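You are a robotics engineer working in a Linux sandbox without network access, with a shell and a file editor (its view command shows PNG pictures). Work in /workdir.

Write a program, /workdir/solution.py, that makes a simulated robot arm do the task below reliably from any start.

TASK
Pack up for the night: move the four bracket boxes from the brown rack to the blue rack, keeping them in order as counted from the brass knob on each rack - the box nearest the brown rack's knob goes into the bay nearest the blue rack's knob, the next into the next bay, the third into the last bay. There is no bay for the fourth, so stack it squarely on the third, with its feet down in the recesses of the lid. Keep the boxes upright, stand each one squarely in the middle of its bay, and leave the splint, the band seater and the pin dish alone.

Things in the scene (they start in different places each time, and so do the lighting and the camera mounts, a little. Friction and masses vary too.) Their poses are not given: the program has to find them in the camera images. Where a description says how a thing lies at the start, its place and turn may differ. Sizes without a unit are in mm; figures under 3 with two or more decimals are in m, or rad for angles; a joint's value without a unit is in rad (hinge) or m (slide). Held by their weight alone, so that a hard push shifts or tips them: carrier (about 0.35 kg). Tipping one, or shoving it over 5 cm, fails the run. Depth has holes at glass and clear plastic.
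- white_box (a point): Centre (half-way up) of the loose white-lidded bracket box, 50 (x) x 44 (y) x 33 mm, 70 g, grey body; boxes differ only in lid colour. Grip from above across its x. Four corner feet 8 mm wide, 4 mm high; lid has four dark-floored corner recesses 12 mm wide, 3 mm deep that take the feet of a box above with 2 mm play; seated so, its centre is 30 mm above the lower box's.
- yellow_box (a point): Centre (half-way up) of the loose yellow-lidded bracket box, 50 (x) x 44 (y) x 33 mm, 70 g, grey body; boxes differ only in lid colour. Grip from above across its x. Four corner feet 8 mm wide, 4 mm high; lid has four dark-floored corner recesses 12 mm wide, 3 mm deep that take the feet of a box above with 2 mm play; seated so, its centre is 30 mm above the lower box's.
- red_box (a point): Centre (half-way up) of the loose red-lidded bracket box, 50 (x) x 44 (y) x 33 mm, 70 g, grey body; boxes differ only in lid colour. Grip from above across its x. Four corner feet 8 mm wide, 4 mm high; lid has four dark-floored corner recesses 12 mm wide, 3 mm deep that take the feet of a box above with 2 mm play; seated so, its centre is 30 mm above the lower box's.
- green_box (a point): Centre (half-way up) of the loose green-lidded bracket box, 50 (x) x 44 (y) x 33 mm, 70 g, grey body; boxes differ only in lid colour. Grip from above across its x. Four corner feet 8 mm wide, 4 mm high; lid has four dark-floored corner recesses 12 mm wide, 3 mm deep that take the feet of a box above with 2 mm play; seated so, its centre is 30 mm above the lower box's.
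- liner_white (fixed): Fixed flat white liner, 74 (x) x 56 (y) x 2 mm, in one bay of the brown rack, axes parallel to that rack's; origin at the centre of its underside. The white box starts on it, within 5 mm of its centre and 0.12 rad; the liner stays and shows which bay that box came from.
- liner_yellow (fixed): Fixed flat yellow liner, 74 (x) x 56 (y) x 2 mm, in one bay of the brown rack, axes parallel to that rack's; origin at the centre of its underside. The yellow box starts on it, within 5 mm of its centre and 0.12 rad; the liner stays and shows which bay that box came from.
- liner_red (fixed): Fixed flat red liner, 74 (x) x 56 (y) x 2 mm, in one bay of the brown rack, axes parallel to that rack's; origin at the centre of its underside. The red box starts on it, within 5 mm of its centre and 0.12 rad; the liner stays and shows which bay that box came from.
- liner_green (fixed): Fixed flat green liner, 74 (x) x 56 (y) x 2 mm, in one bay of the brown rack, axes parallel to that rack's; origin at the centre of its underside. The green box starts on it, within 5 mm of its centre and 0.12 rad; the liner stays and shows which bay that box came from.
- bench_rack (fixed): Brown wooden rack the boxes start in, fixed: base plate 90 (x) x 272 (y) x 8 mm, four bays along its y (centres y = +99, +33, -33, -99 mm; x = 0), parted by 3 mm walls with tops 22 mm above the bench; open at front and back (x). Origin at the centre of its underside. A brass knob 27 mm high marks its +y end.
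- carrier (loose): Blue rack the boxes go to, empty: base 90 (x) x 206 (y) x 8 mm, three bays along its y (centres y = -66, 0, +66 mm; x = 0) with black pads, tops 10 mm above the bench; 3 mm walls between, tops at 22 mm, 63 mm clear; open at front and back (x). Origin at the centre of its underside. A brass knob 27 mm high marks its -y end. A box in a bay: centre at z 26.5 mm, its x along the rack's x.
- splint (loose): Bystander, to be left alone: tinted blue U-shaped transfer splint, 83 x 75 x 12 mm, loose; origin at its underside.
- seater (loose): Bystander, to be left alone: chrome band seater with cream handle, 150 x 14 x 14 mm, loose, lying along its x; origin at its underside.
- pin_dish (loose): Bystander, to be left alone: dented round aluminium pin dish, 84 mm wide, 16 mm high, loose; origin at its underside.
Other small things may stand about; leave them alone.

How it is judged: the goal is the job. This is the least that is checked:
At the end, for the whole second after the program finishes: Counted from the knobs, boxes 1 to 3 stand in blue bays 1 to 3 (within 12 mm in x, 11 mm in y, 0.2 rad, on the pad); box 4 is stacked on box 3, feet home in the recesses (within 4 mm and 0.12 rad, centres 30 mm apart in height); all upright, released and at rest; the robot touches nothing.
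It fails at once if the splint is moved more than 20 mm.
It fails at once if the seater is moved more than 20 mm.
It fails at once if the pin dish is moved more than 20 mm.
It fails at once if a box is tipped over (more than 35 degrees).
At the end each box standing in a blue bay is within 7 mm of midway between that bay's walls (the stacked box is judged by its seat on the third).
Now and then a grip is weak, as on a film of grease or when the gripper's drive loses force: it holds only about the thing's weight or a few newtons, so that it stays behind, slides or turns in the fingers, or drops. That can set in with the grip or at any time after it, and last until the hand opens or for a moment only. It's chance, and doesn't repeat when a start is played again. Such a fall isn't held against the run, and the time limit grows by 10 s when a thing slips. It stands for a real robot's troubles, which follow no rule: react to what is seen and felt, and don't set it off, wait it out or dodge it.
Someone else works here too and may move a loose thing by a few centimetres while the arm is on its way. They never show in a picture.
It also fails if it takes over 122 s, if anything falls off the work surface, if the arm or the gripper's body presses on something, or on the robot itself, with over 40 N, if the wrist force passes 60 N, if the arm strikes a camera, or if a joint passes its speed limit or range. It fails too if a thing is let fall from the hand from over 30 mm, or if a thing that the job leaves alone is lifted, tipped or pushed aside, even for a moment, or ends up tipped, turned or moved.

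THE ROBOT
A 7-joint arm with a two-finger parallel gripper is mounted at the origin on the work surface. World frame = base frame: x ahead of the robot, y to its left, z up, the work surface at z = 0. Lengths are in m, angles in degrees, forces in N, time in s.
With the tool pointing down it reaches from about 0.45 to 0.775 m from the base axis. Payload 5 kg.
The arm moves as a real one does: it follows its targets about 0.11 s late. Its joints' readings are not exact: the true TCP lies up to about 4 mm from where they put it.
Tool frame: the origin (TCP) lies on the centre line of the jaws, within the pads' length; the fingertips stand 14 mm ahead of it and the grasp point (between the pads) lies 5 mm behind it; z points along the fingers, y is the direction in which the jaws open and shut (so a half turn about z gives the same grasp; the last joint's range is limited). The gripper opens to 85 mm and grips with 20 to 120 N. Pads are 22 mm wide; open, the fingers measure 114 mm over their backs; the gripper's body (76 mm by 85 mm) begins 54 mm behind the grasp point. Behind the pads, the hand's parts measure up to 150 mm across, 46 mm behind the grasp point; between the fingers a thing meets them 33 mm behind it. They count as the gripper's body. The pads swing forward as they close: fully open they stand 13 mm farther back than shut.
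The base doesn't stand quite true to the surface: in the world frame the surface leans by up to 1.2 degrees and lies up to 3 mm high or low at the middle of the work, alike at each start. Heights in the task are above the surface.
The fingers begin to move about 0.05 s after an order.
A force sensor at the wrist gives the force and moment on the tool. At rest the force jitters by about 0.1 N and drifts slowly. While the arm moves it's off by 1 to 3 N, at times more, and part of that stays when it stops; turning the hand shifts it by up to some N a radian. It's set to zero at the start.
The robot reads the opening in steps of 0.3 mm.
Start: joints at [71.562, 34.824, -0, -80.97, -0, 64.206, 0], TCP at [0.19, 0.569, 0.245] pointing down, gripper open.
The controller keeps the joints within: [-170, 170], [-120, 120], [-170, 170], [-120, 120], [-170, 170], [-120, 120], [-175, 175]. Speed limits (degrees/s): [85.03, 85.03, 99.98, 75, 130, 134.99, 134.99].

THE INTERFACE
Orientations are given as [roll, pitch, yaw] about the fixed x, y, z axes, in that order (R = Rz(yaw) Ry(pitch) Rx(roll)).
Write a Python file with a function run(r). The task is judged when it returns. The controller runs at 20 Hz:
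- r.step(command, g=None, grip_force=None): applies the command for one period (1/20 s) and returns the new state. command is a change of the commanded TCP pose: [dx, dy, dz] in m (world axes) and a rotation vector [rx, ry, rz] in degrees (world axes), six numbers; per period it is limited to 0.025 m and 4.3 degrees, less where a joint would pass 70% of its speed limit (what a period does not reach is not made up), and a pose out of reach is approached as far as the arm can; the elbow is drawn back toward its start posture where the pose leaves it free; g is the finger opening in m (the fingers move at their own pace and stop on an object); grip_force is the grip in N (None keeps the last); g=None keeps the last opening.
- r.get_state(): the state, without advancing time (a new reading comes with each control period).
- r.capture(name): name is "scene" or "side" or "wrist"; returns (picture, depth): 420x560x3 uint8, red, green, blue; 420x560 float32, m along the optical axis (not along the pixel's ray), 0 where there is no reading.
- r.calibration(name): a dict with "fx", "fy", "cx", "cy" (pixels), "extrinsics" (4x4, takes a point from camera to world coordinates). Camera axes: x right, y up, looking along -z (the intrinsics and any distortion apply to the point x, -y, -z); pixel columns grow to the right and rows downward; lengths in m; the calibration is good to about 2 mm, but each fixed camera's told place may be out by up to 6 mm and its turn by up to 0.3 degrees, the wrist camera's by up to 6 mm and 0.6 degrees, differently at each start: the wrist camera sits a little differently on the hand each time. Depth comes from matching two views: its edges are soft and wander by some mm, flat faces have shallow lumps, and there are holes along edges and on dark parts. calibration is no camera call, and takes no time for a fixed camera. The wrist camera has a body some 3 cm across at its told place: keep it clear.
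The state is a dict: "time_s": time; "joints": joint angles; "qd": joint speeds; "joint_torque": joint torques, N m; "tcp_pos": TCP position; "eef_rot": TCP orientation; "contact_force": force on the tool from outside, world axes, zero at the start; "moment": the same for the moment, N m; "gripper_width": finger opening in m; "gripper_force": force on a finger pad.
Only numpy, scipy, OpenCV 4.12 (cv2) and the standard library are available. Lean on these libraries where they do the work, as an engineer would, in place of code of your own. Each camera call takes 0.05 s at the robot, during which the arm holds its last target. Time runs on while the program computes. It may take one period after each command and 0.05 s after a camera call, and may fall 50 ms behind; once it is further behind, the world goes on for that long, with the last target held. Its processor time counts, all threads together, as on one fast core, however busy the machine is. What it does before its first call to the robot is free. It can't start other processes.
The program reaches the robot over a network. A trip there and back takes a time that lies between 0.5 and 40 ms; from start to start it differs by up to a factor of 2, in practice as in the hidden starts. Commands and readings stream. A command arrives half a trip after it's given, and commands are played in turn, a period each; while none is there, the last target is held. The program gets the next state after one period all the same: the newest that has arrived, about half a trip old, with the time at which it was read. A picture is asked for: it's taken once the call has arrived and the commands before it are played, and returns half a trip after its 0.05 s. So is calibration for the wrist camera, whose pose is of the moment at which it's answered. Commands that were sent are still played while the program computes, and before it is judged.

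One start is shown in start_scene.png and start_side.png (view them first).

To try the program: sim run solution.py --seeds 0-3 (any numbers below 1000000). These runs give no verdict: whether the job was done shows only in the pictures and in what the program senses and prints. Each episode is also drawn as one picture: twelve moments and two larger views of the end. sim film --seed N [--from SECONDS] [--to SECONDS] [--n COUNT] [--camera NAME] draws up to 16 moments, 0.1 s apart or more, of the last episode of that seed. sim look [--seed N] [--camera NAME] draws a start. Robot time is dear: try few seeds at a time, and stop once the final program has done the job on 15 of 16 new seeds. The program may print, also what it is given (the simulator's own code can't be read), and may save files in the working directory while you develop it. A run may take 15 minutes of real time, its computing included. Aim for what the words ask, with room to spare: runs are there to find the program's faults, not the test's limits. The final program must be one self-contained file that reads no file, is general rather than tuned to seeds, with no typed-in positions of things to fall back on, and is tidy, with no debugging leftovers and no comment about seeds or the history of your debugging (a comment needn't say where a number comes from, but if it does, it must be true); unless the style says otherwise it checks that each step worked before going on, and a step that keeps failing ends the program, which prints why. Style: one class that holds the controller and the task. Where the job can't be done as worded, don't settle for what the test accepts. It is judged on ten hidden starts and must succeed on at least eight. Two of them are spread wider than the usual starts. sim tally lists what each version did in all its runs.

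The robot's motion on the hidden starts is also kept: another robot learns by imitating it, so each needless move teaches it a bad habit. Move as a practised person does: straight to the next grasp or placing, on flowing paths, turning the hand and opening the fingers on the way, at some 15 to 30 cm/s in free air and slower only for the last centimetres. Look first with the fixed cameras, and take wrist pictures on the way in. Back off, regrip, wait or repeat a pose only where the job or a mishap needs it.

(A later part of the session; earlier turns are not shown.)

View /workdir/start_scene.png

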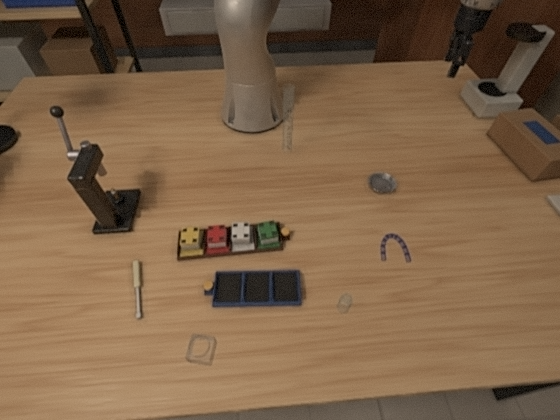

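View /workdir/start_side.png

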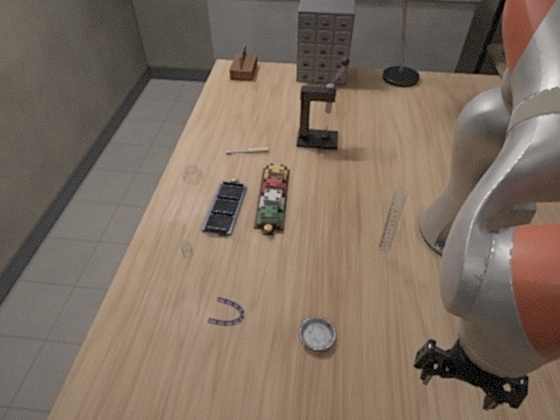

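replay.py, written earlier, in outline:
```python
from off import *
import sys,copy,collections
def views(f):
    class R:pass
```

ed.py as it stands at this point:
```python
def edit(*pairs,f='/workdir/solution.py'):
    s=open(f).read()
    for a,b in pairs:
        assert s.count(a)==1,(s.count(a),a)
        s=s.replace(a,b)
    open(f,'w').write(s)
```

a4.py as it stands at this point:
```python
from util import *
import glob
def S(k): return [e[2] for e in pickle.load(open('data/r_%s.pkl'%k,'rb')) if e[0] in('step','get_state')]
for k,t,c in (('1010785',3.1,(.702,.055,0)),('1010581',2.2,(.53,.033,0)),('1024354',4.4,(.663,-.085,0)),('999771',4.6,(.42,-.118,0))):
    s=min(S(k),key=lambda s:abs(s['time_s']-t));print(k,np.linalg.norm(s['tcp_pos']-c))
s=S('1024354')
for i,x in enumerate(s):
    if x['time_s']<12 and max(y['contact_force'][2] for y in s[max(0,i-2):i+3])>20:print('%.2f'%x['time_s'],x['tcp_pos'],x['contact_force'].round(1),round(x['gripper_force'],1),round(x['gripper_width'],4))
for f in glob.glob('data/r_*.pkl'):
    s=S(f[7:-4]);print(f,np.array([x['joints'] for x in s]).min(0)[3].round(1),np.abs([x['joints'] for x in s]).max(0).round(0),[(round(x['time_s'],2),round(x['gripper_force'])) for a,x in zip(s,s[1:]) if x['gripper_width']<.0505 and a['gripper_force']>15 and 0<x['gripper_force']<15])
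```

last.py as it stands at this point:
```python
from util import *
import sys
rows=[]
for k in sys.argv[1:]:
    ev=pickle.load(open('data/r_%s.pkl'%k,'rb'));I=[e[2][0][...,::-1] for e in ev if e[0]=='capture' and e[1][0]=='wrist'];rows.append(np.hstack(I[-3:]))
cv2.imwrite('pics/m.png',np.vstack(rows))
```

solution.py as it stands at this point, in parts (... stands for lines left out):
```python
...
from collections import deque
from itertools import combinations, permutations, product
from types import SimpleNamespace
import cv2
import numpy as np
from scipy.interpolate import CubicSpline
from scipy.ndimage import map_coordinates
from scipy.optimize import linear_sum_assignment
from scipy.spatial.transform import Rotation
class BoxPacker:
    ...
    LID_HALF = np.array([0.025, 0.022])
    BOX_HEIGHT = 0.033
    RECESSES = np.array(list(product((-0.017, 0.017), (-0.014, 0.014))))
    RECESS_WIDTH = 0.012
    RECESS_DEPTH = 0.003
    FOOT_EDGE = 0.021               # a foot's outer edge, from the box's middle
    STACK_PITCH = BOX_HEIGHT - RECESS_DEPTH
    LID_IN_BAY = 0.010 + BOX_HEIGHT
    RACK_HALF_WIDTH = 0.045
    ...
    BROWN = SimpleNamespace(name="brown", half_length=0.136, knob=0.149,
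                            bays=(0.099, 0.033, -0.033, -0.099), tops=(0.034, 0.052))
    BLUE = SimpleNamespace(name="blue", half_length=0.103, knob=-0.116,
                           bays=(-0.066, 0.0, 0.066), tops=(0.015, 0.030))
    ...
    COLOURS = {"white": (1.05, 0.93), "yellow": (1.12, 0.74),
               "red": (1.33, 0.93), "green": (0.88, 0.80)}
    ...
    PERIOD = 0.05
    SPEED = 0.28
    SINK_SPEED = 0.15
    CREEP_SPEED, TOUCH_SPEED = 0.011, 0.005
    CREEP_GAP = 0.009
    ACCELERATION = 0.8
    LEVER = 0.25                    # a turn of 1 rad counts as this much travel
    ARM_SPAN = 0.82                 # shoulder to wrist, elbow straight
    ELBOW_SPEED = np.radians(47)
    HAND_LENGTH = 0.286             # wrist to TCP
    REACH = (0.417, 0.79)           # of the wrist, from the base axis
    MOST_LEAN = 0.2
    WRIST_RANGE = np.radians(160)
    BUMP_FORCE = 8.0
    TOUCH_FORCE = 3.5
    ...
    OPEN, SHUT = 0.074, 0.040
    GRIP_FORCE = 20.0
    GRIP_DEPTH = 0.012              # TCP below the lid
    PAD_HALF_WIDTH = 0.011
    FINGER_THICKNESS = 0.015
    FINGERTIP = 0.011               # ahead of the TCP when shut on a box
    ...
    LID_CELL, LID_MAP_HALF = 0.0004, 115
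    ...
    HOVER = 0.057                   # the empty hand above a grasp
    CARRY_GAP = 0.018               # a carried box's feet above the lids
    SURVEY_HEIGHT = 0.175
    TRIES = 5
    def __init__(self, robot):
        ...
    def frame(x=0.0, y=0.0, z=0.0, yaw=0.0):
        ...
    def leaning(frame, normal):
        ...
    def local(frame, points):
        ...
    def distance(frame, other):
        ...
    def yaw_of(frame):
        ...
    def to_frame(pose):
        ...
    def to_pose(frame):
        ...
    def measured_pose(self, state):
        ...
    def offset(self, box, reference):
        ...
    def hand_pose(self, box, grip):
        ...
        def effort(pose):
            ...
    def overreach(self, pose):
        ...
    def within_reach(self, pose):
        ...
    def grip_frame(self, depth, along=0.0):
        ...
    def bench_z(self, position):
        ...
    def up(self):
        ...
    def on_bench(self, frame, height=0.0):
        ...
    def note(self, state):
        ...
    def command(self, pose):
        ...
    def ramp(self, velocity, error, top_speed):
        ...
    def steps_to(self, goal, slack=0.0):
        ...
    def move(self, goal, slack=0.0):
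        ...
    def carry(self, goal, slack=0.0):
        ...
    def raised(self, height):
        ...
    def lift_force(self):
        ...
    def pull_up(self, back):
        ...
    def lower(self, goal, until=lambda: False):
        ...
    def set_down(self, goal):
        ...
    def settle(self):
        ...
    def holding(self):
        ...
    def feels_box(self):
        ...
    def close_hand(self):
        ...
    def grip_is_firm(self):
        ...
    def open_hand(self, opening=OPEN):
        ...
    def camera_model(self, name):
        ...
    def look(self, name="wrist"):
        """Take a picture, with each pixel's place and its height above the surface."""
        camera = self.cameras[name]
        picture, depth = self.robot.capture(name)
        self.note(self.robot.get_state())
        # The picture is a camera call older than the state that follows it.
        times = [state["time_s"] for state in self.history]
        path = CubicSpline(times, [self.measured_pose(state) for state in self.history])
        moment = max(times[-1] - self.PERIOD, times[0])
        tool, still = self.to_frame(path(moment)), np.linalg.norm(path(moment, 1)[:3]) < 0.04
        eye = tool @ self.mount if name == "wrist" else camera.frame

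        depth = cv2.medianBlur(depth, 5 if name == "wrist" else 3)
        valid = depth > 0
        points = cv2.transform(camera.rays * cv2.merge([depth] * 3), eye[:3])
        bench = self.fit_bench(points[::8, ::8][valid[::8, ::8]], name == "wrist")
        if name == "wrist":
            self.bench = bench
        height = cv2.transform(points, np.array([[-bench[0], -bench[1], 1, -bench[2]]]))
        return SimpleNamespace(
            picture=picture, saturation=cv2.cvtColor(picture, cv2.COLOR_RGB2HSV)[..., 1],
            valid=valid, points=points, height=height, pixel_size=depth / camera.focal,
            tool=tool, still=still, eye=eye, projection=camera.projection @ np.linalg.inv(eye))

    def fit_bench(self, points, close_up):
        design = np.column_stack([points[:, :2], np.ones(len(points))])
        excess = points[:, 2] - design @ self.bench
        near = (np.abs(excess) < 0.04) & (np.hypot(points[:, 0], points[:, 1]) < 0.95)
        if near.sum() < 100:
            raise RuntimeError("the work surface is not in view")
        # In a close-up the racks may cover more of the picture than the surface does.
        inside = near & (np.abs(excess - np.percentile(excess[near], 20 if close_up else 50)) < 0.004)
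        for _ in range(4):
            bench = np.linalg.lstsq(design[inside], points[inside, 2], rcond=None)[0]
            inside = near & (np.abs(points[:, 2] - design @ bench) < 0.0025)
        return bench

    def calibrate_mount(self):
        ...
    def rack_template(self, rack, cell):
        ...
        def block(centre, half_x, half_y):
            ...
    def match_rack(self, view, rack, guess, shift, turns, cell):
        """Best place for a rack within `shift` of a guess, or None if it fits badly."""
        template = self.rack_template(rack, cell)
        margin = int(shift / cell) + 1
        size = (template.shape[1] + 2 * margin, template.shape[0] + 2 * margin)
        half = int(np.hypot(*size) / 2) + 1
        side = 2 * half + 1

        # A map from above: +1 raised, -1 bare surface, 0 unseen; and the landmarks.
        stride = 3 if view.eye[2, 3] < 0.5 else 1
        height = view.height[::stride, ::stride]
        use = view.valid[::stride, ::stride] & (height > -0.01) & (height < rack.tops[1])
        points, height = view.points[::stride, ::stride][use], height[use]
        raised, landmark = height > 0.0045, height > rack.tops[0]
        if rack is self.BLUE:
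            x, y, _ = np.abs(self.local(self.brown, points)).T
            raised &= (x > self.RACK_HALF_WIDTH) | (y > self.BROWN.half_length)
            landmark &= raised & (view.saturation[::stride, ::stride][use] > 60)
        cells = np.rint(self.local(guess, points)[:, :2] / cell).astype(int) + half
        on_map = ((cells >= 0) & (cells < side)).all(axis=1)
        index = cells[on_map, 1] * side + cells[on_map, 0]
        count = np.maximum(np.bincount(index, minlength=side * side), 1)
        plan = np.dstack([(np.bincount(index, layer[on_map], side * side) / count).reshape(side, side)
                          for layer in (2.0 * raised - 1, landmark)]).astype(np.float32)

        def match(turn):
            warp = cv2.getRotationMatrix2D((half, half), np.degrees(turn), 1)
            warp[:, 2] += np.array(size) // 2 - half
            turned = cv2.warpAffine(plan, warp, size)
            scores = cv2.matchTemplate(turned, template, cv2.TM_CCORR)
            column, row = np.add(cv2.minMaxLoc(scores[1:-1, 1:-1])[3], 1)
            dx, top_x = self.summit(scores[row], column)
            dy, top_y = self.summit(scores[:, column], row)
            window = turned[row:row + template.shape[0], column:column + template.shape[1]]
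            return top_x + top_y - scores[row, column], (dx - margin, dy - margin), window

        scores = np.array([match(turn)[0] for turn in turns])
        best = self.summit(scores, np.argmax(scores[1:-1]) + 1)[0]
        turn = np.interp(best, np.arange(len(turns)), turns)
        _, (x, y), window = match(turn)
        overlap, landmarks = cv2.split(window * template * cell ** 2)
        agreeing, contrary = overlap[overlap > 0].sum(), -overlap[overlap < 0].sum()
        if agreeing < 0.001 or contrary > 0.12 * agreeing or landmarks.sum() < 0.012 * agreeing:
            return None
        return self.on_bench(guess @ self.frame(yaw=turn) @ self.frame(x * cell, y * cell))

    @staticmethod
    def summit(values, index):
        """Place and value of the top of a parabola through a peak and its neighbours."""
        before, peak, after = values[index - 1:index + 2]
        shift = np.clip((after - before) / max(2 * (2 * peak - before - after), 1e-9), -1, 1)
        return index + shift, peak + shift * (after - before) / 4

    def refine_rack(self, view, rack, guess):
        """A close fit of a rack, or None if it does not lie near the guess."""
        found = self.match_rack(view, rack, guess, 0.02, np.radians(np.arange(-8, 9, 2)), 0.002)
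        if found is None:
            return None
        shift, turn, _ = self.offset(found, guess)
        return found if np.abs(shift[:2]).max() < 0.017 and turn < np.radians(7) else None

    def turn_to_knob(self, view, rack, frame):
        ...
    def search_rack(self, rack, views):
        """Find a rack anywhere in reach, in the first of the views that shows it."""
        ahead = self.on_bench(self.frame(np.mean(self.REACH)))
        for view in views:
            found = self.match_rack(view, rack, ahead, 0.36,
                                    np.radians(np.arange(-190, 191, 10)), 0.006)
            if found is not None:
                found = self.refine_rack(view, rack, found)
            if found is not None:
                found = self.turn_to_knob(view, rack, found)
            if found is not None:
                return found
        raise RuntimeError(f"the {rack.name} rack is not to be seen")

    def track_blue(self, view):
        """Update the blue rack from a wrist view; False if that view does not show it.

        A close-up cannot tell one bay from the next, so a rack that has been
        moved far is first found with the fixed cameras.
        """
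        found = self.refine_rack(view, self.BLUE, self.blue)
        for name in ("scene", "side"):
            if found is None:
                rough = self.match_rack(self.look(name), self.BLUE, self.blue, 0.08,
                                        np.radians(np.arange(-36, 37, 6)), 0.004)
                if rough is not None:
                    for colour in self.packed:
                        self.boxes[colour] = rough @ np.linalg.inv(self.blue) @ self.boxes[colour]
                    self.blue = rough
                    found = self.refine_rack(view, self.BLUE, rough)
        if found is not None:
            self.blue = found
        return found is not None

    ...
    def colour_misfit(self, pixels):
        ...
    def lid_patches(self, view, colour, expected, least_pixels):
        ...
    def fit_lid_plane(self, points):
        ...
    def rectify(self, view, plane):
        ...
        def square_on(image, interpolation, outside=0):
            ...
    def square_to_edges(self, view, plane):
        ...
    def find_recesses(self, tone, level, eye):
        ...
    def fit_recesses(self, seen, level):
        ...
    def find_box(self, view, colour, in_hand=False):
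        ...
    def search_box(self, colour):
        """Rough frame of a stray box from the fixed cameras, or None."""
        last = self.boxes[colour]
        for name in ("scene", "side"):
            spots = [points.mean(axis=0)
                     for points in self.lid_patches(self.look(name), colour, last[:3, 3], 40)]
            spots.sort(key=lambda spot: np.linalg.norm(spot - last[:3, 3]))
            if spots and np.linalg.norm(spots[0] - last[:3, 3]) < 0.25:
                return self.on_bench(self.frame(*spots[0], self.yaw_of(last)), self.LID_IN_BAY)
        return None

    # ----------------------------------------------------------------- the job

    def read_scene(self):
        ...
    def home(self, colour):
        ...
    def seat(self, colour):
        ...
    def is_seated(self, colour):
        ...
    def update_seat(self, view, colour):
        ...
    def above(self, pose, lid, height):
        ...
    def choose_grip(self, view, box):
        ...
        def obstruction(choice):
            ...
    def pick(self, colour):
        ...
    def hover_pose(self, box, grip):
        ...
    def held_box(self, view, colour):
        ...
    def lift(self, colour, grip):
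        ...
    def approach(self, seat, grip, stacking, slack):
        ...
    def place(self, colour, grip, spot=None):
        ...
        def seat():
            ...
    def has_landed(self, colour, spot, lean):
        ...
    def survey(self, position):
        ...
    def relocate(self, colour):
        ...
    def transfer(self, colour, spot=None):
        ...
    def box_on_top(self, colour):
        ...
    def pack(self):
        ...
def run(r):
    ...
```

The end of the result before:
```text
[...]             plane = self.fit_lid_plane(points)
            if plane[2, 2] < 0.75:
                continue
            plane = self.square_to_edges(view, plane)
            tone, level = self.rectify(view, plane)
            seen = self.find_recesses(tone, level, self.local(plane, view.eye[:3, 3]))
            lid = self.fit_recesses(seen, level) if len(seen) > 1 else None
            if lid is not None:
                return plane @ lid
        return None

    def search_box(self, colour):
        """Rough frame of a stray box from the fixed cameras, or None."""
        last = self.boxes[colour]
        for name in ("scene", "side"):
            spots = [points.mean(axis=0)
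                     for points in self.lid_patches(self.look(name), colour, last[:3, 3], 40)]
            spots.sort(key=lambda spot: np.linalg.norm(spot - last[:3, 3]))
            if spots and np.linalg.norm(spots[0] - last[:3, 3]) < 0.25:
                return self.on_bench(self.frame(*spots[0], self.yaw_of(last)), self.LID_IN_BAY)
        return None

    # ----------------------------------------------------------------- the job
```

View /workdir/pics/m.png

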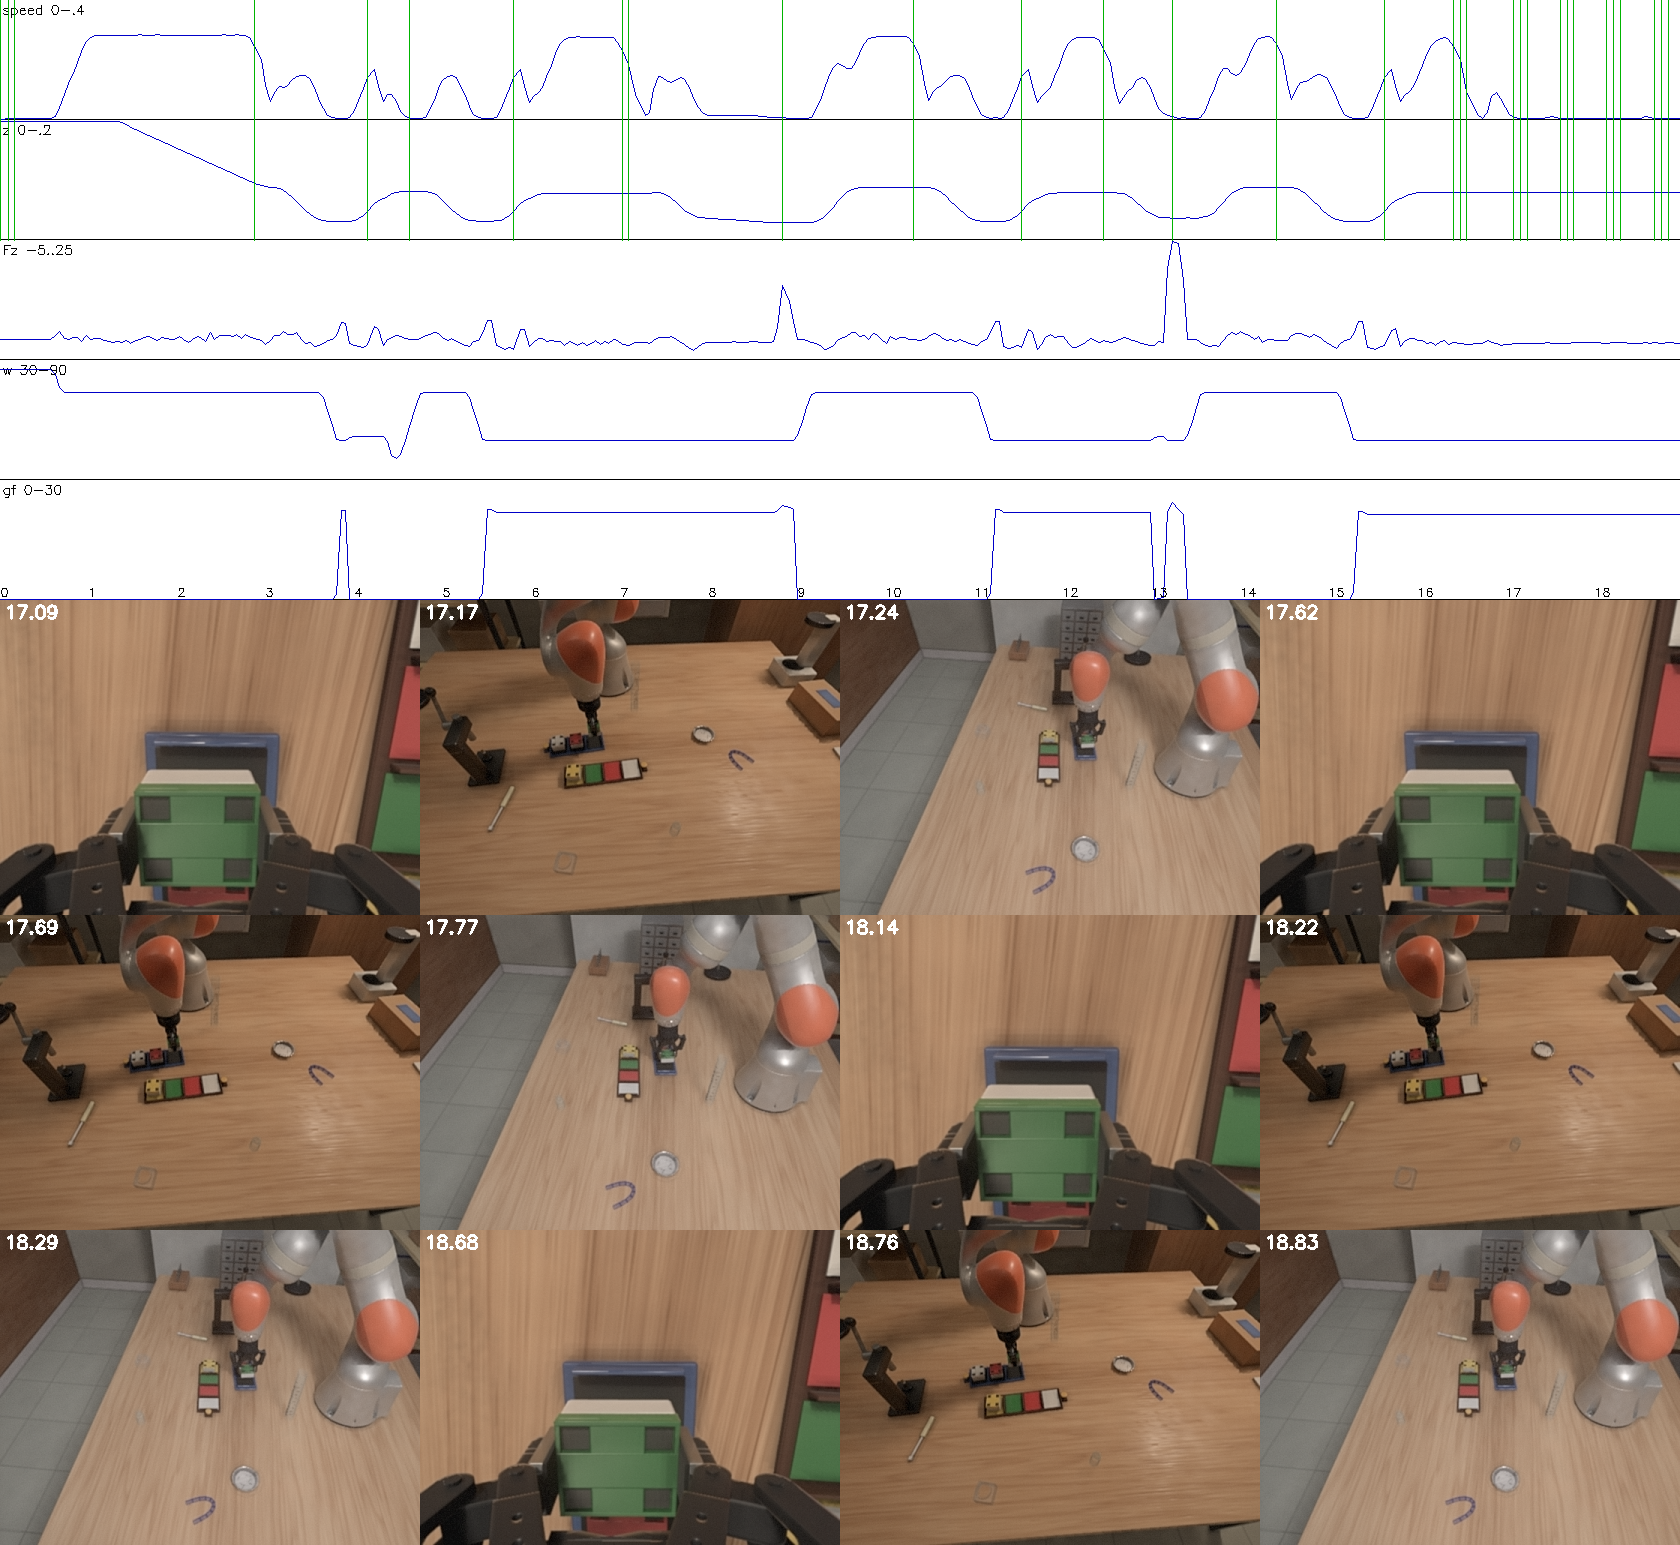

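```bash
cd /workdir; grep refine data/r_999771.txt | tail -20 | head -9; cat > rep3.py <<'E'
import re,sys,types
src=open('solution.py').read()
src=re.sub(r'\n(        if agreeing <)',r'\n        self.q=(agreeing*1e6,contrary/agreeing,landmarks.sum()/agreeing,x*cell*1e3,y*cell*1e3,np.degrees(turn));self.w=window\n\1',src)
m=types.ModuleType('solution');exec(src,m.__dict__);sys.modules['solution']=m
from replay import *
Q=[];W=[]
for f in sorted(glob.glob('data/r_*.pkl')):
    L=[l for l in open(f[:-3]+'txt') if 'refine_rack [' in l and float(l.split()[0])<16];p=eval(L[-1].split('refine_rack')[1])
    for b,n,v in views(f):
        if n!='wrist' or b.state['time_s']<4.6:continue
        b.brown=b.frame(5);g=b.on_bench(b.frame(p[0]/1e3,p[1]/1e3,0,np.radians(p[3])))
        if abs(b.local(g,v.tool[:3,3])[0])>.05:continue
        o=b.refine_rack(v,b.BLUE,g);Q.append(b.q)
        if o is None or b.q[0]<1500 or b.q[1]>.07 or b.q[2]<.025 or max(map(abs,b.q[3:]))>2.5:
            print(f,b.state['time_s'],o is not None,np.round(b.q,3));W.append(np.dstack([b.w[...,0]*100+100,b.w[...,0]*100+100,b.w[...,1]*255]))
print(np.percentile(Q,[0,5,50,95,100],axis=0))
if W:cv2.imwrite('pics/m.png',cv2.resize(np.hstack(W[-9:]),None,fx=3.5,fy=3.5,interpolation=0))
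E
OPENBLAS_NUM_THREADS=1 python3 rep3.py
```

View /workdir/pics/m.png

```text
  0.24 refine_rack [539.3, -27.3, -2.0, 5.2, 1.2]
  0.24 refine_rack [419.9, -118.2, -5.1, 7.4, 1.2]
  7.10 refine_rack None
  7.17 refine_rack [402.4, -134.0, -3.1, 7.2, 0.9]
  8.91 refine_rack [402.5, -132.7, -2.7, 7.0, 0.9]
 12.53 refine_rack [402.7, -133.3, -3.3, 7.3, 0.9]
 13.31 refine_rack [402.9, -134.1, -3.0, 7.1, 0.9]
 16.48 refine_rack None
 16.56 refine_rack None
data/r_1007249.pkl 21.4083 True [4989.333    0.026    0.016    0.834   -1.737    0.009]
data/r_995545.pkl 21.7583 True [5296.702    0.023    0.019   -0.398   -0.214   -0.141]
data/r_999771.pkl 12.5333 True [7872.844    0.008    0.017   -0.102    0.346    0.149]
data/r_999771.pkl 16.4833 False [4013.16     0.011    0.      -0.026   -0.06     0.032]
data/r_999771.pkl 17.1667 False [2391.778    0.019    0.001    0.493    0.285    0.015]
data/r_999771.pkl 17.6917 False [2442.605    0.02     0.       0.057   -0.037   -0.1  ]
data/r_999771.pkl 18.2167 False [2410.047    0.019    0.       0.295    0.145    0.092]
data/r_999771.pkl 18.7583 False [2375.795    0.019    0.       0.473   -0.011    0.039]
[[ 1894.2196     0.0036     0.        -2.2446    -1.737     -0.2772]
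 [ 2194.3382     0.0047     0.0182    -1.47      -0.5692    -0.1708]
 [ 6985.5571     0.0095     0.1032    -0.1242     0.0266    -0.0107]
 [10708.9608     0.0253     0.2182     0.9216     1.2009     0.1883]
 [14386.6143     0.0279     0.3045     1.551      1.9889     0.3732]]
[ WARN:0@5.875] global loadsave.cpp:1063 imwrite_ Unsupported depth image for selected encoder is fallbacked to CV_8U.
```

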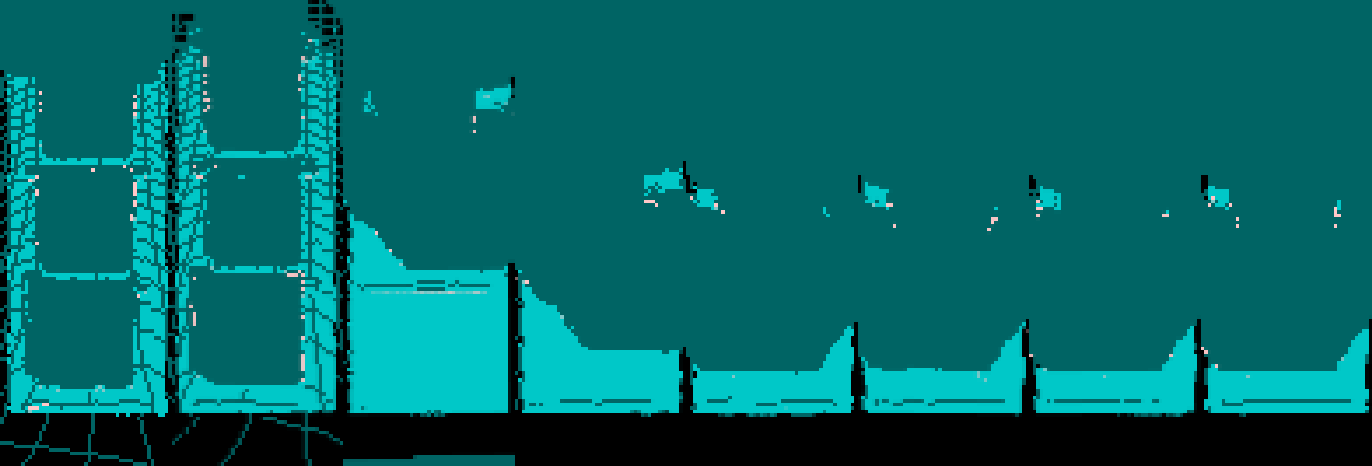

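```bash
cd /workdir; python3 - <<'E'
from ed import edit
s=open('solution.py').read()
def between(a,b): i=s.index(a);return s[i:s.index(b,i)]
edit(('''        raised, landmark = height > 0.0045, height > rack.tops[0]
''','''        raised = height > 0.0045
'''),
('''            landmark &= raised & (view.saturation[::stride, ::stride][use] > 60)
''','''        landmark = raised & (height > rack.tops[0])
'''),
(between('            picture=picture, saturation','    def fit_bench'),
'''            picture=picture, valid=valid, points=points, height=height,
            pixel_size=depth / camera.focal, tool=tool, still=still, eye=eye,
            projection=camera.projection @ np.linalg.inv(eye))

'''),
# a fixed camera's rough answer is only taken on when it says the rack has really moved
(between('''        for name in ("scene", "side"):
            if found is None:''','        if found is not None:\n            self.blue = found'),
'''        for name in ("scene", "side"):
            if found is not None:
                break
            rough = self.match_rack(self.look(name), self.BLUE, self.blue, 0.08,
                                    np.radians(np.arange(-36, 37, 6)), 0.004)
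            if rough is not None:
                found = self.refine_rack(view, self.BLUE, rough)
                moved = (rough if found is None else found) @ np.linalg.inv(self.blue)
                self.boxes.update({colour: moved @ self.boxes[colour] for colour in self.packed})
                self.blue = rough
'''),
('''        near = np.abs(np.einsum("ij,kj->ik", points, normals) - (a * normals).sum(axis=1)) \\
            < 0.0008 * np.linalg.norm(normals, axis=1)
''','''        apart = np.einsum("ij,kj->ik", points, normals) - (a * normals).sum(axis=1)
        near = np.abs(apart) < 0.0008 * np.linalg.norm(normals, axis=1)
'''),
('stride = 3 if view.eye[2, 3] < 0.5 else 1','stride = 3 if view.eye[2, 3] < 0.5 else 1   # close-ups have points to spare'),
('''    def fit_bench(self, points, close_up):
''','''    def fit_bench(self, points, close_up):
        """The work surface's plane among the points."""
'''),
)
E
export OPENBLAS_NUM_THREADS=1; python3 rep3.py 2>&1 | grep -v WARN; cat > a7.py <<'E'
from replay import *
for f in sorted(glob.glob('data/r_*.pkl')):
    g=views(f);b,_,v1=next(g);_,_,v2=next(g);o=[]
    for v in (v1,v2):
        try:b.brown=b.search_rack(b.BROWN,[v]);o+=[ps(b.brown)[[0,1,3]],ps(b.search_rack(b.BLUE,[v]))[[0,1,3]]]
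        except RuntimeError as e:o.append(e)
    print(*o)
E
python3 a7.py; cat solution.py inj_misc.py devtail.py > fault_misc.py; sim run fault_misc.py --seeds 9;  grep -v "find_box\|refine" data/r_999771.txt | cut -c1-100 | tail -22
```

```text
[[ 1946.1389     0.0037     0.0662    -2.2286    -1.5158    -0.3648]
 [ 2191.7229     0.0048     0.0812    -1.4551    -0.6502    -0.2105]
 [ 6984.3679     0.0094     0.133     -0.1496     0.0402    -0.0207]
 [10712.6096     0.0258     0.3025     0.9381     0.8788     0.2203]
 [14390.667      0.0447     0.3879     1.5368     1.9994     0.391 ]]
[450.2  91.2  -7. ] [ 576.  -119.2   -5.7] the blue rack is not to be seen
[665.6  18.    1.3] [530.5  33.8  -6.2] the blue rack is not to be seen
[490.8 -22.   -7. ] [702.5  54.1  -7.9] the blue rack is not to be seen
[633.6  28.9   6.2] [476.8 -41.5   3.8] [640.4  27.2   5.8] [485.1 -44.2   3.6]
[657.6 -11.4  -4.1] [461.1  42.2  -9. ] [660.  -11.   -3.9] [462.2  39.2  -8.6]
[523.6  22.2   5. ] [662.9 -85.8  -2.2] the blue rack is not to be seen
[587.1 145.6  -4.9] [395.3 163.7   4.8] the blue rack is not to be seen
[512.2  -5.8  -7.7] [663.7 -28.7  -6.6] [524.3  -1.1  -7.6] [674.2 -25.3  -6.5]
[456.2  76.8  -8.8] [627.9  86.7   3.6] the blue rack is not to be seen
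[572.8  42.8  -1.7] [709.5  94.6  -2.7] the blue rack is not to be seen
[572.3  19.3   7.7] [411.4 125.4  -1.3] the blue rack is not to be seen
[563.4 -73.2  -6.3] [715.2 -37.5   5.5] the brown rack is not to be seen
[590.5  62.5  -5.9] [391.4 170.3  -6.6] [593.5  65.6  -5.7] [395.3 171.4  -7.6]
[667.9 -49.6  -3.7] [450.   92.   -7.3] the blue rack is not to be seen
[539.3 -27.3   5.2] [ 419.9 -118.7    7.4] [545.1 -21.    4.8] [ 427.8 -113.7    7.6]
seed 9: ran (25.18 s, 0.43 s of it while the program computed)
  peaks (forces smoothed over 0.04 s; joint_speed as a share of its limit): {'wrist_N': 34.57, 'joint_speed': 0.55}; upsets: ['carrier was moved 22 mm at 6.3 s']
  printed:
    The white box slips in the fingers.
    The white box has left the fingers.
    All four boxes are packed.
    log 999771   0.24 read_scene (['white', 'red', 'green', 'yellow'], [539.3, -27.3, -2.0, 5.2, 1.2], [419.9, -118.7, -5.1, 7.4, 1.2])
    white [-0.8 -0.8  1. ] 0.2 0.1 | red [-0.2  0.3  0.5] 1.5 0.1 | green [-1.9 -0.6 -0.4] 0.2 0.1 | yellow [-2.7 -2.3  0.5] 0.0 0.0
seed 9 drawn, picture: /workdir/pics/film_29_9.png
1 run
 13.28 set_down (None, [403.2, -133.0, 35.3])
 13.35 is_seated (np.True_, 'red [ 0.4  1.3 -0.5] 1.6 0.0')
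 13.50 place (True, [403.2, -133.0, 35.6])
 14.53 choose_grip ([0.0, 0.0, -12.0], 0.074)
 15.07 lower (True, [545.7, -64.4, 36.5])
 15.38 close_hand (True, [545.8, -64.4, 29.9])
 15.75 lift (np.True_, [545.8, -64.5, 59.7])
 17.02 lower (True, [394.7, -68.0, 36.4])
 17.43 set_down (None, [394.7, -67.9, 28.2])
 17.50 is_seated (np.True_, 'green [-1.6  0.6 -1. ] 0.2 0.0')
 17.65 place (True, [394.7, -68.0, 28.5])
 18.73 choose_grip ([0.0, 0.0, -12.0], 0.074)
 19.27 lower (True, [551.2, -133.1, 36.1])
 19.57 close_hand (True, [551.3, -133.1, 29.7])
 19.95 lift (np.True_, [551.3, -133.1, 59.5])
 21.07 lower (True, [396.9, -70.6, 70.4])
 22.48 set_down (None, [396.6, -65.4, 56.6])
 22.55 is_seated (np.True_, 'yellow [-2.7 -2.3  0.5] 0.0 0.0')
 22.70 place (True, [396.6, -65.3, 56.0])
 23.77 is_seated (np.True_, 'white [-0.8 -0.8  1. ] 0.2 0.1')
 23.77 is_seated (np.True_, 'red [-0.2  0.3  0.5] 1.5 0.1')
 23.77 is_seated (np.True_, 'yellow [-2.7 -2.3  0.5] 0.0 0.0')
```

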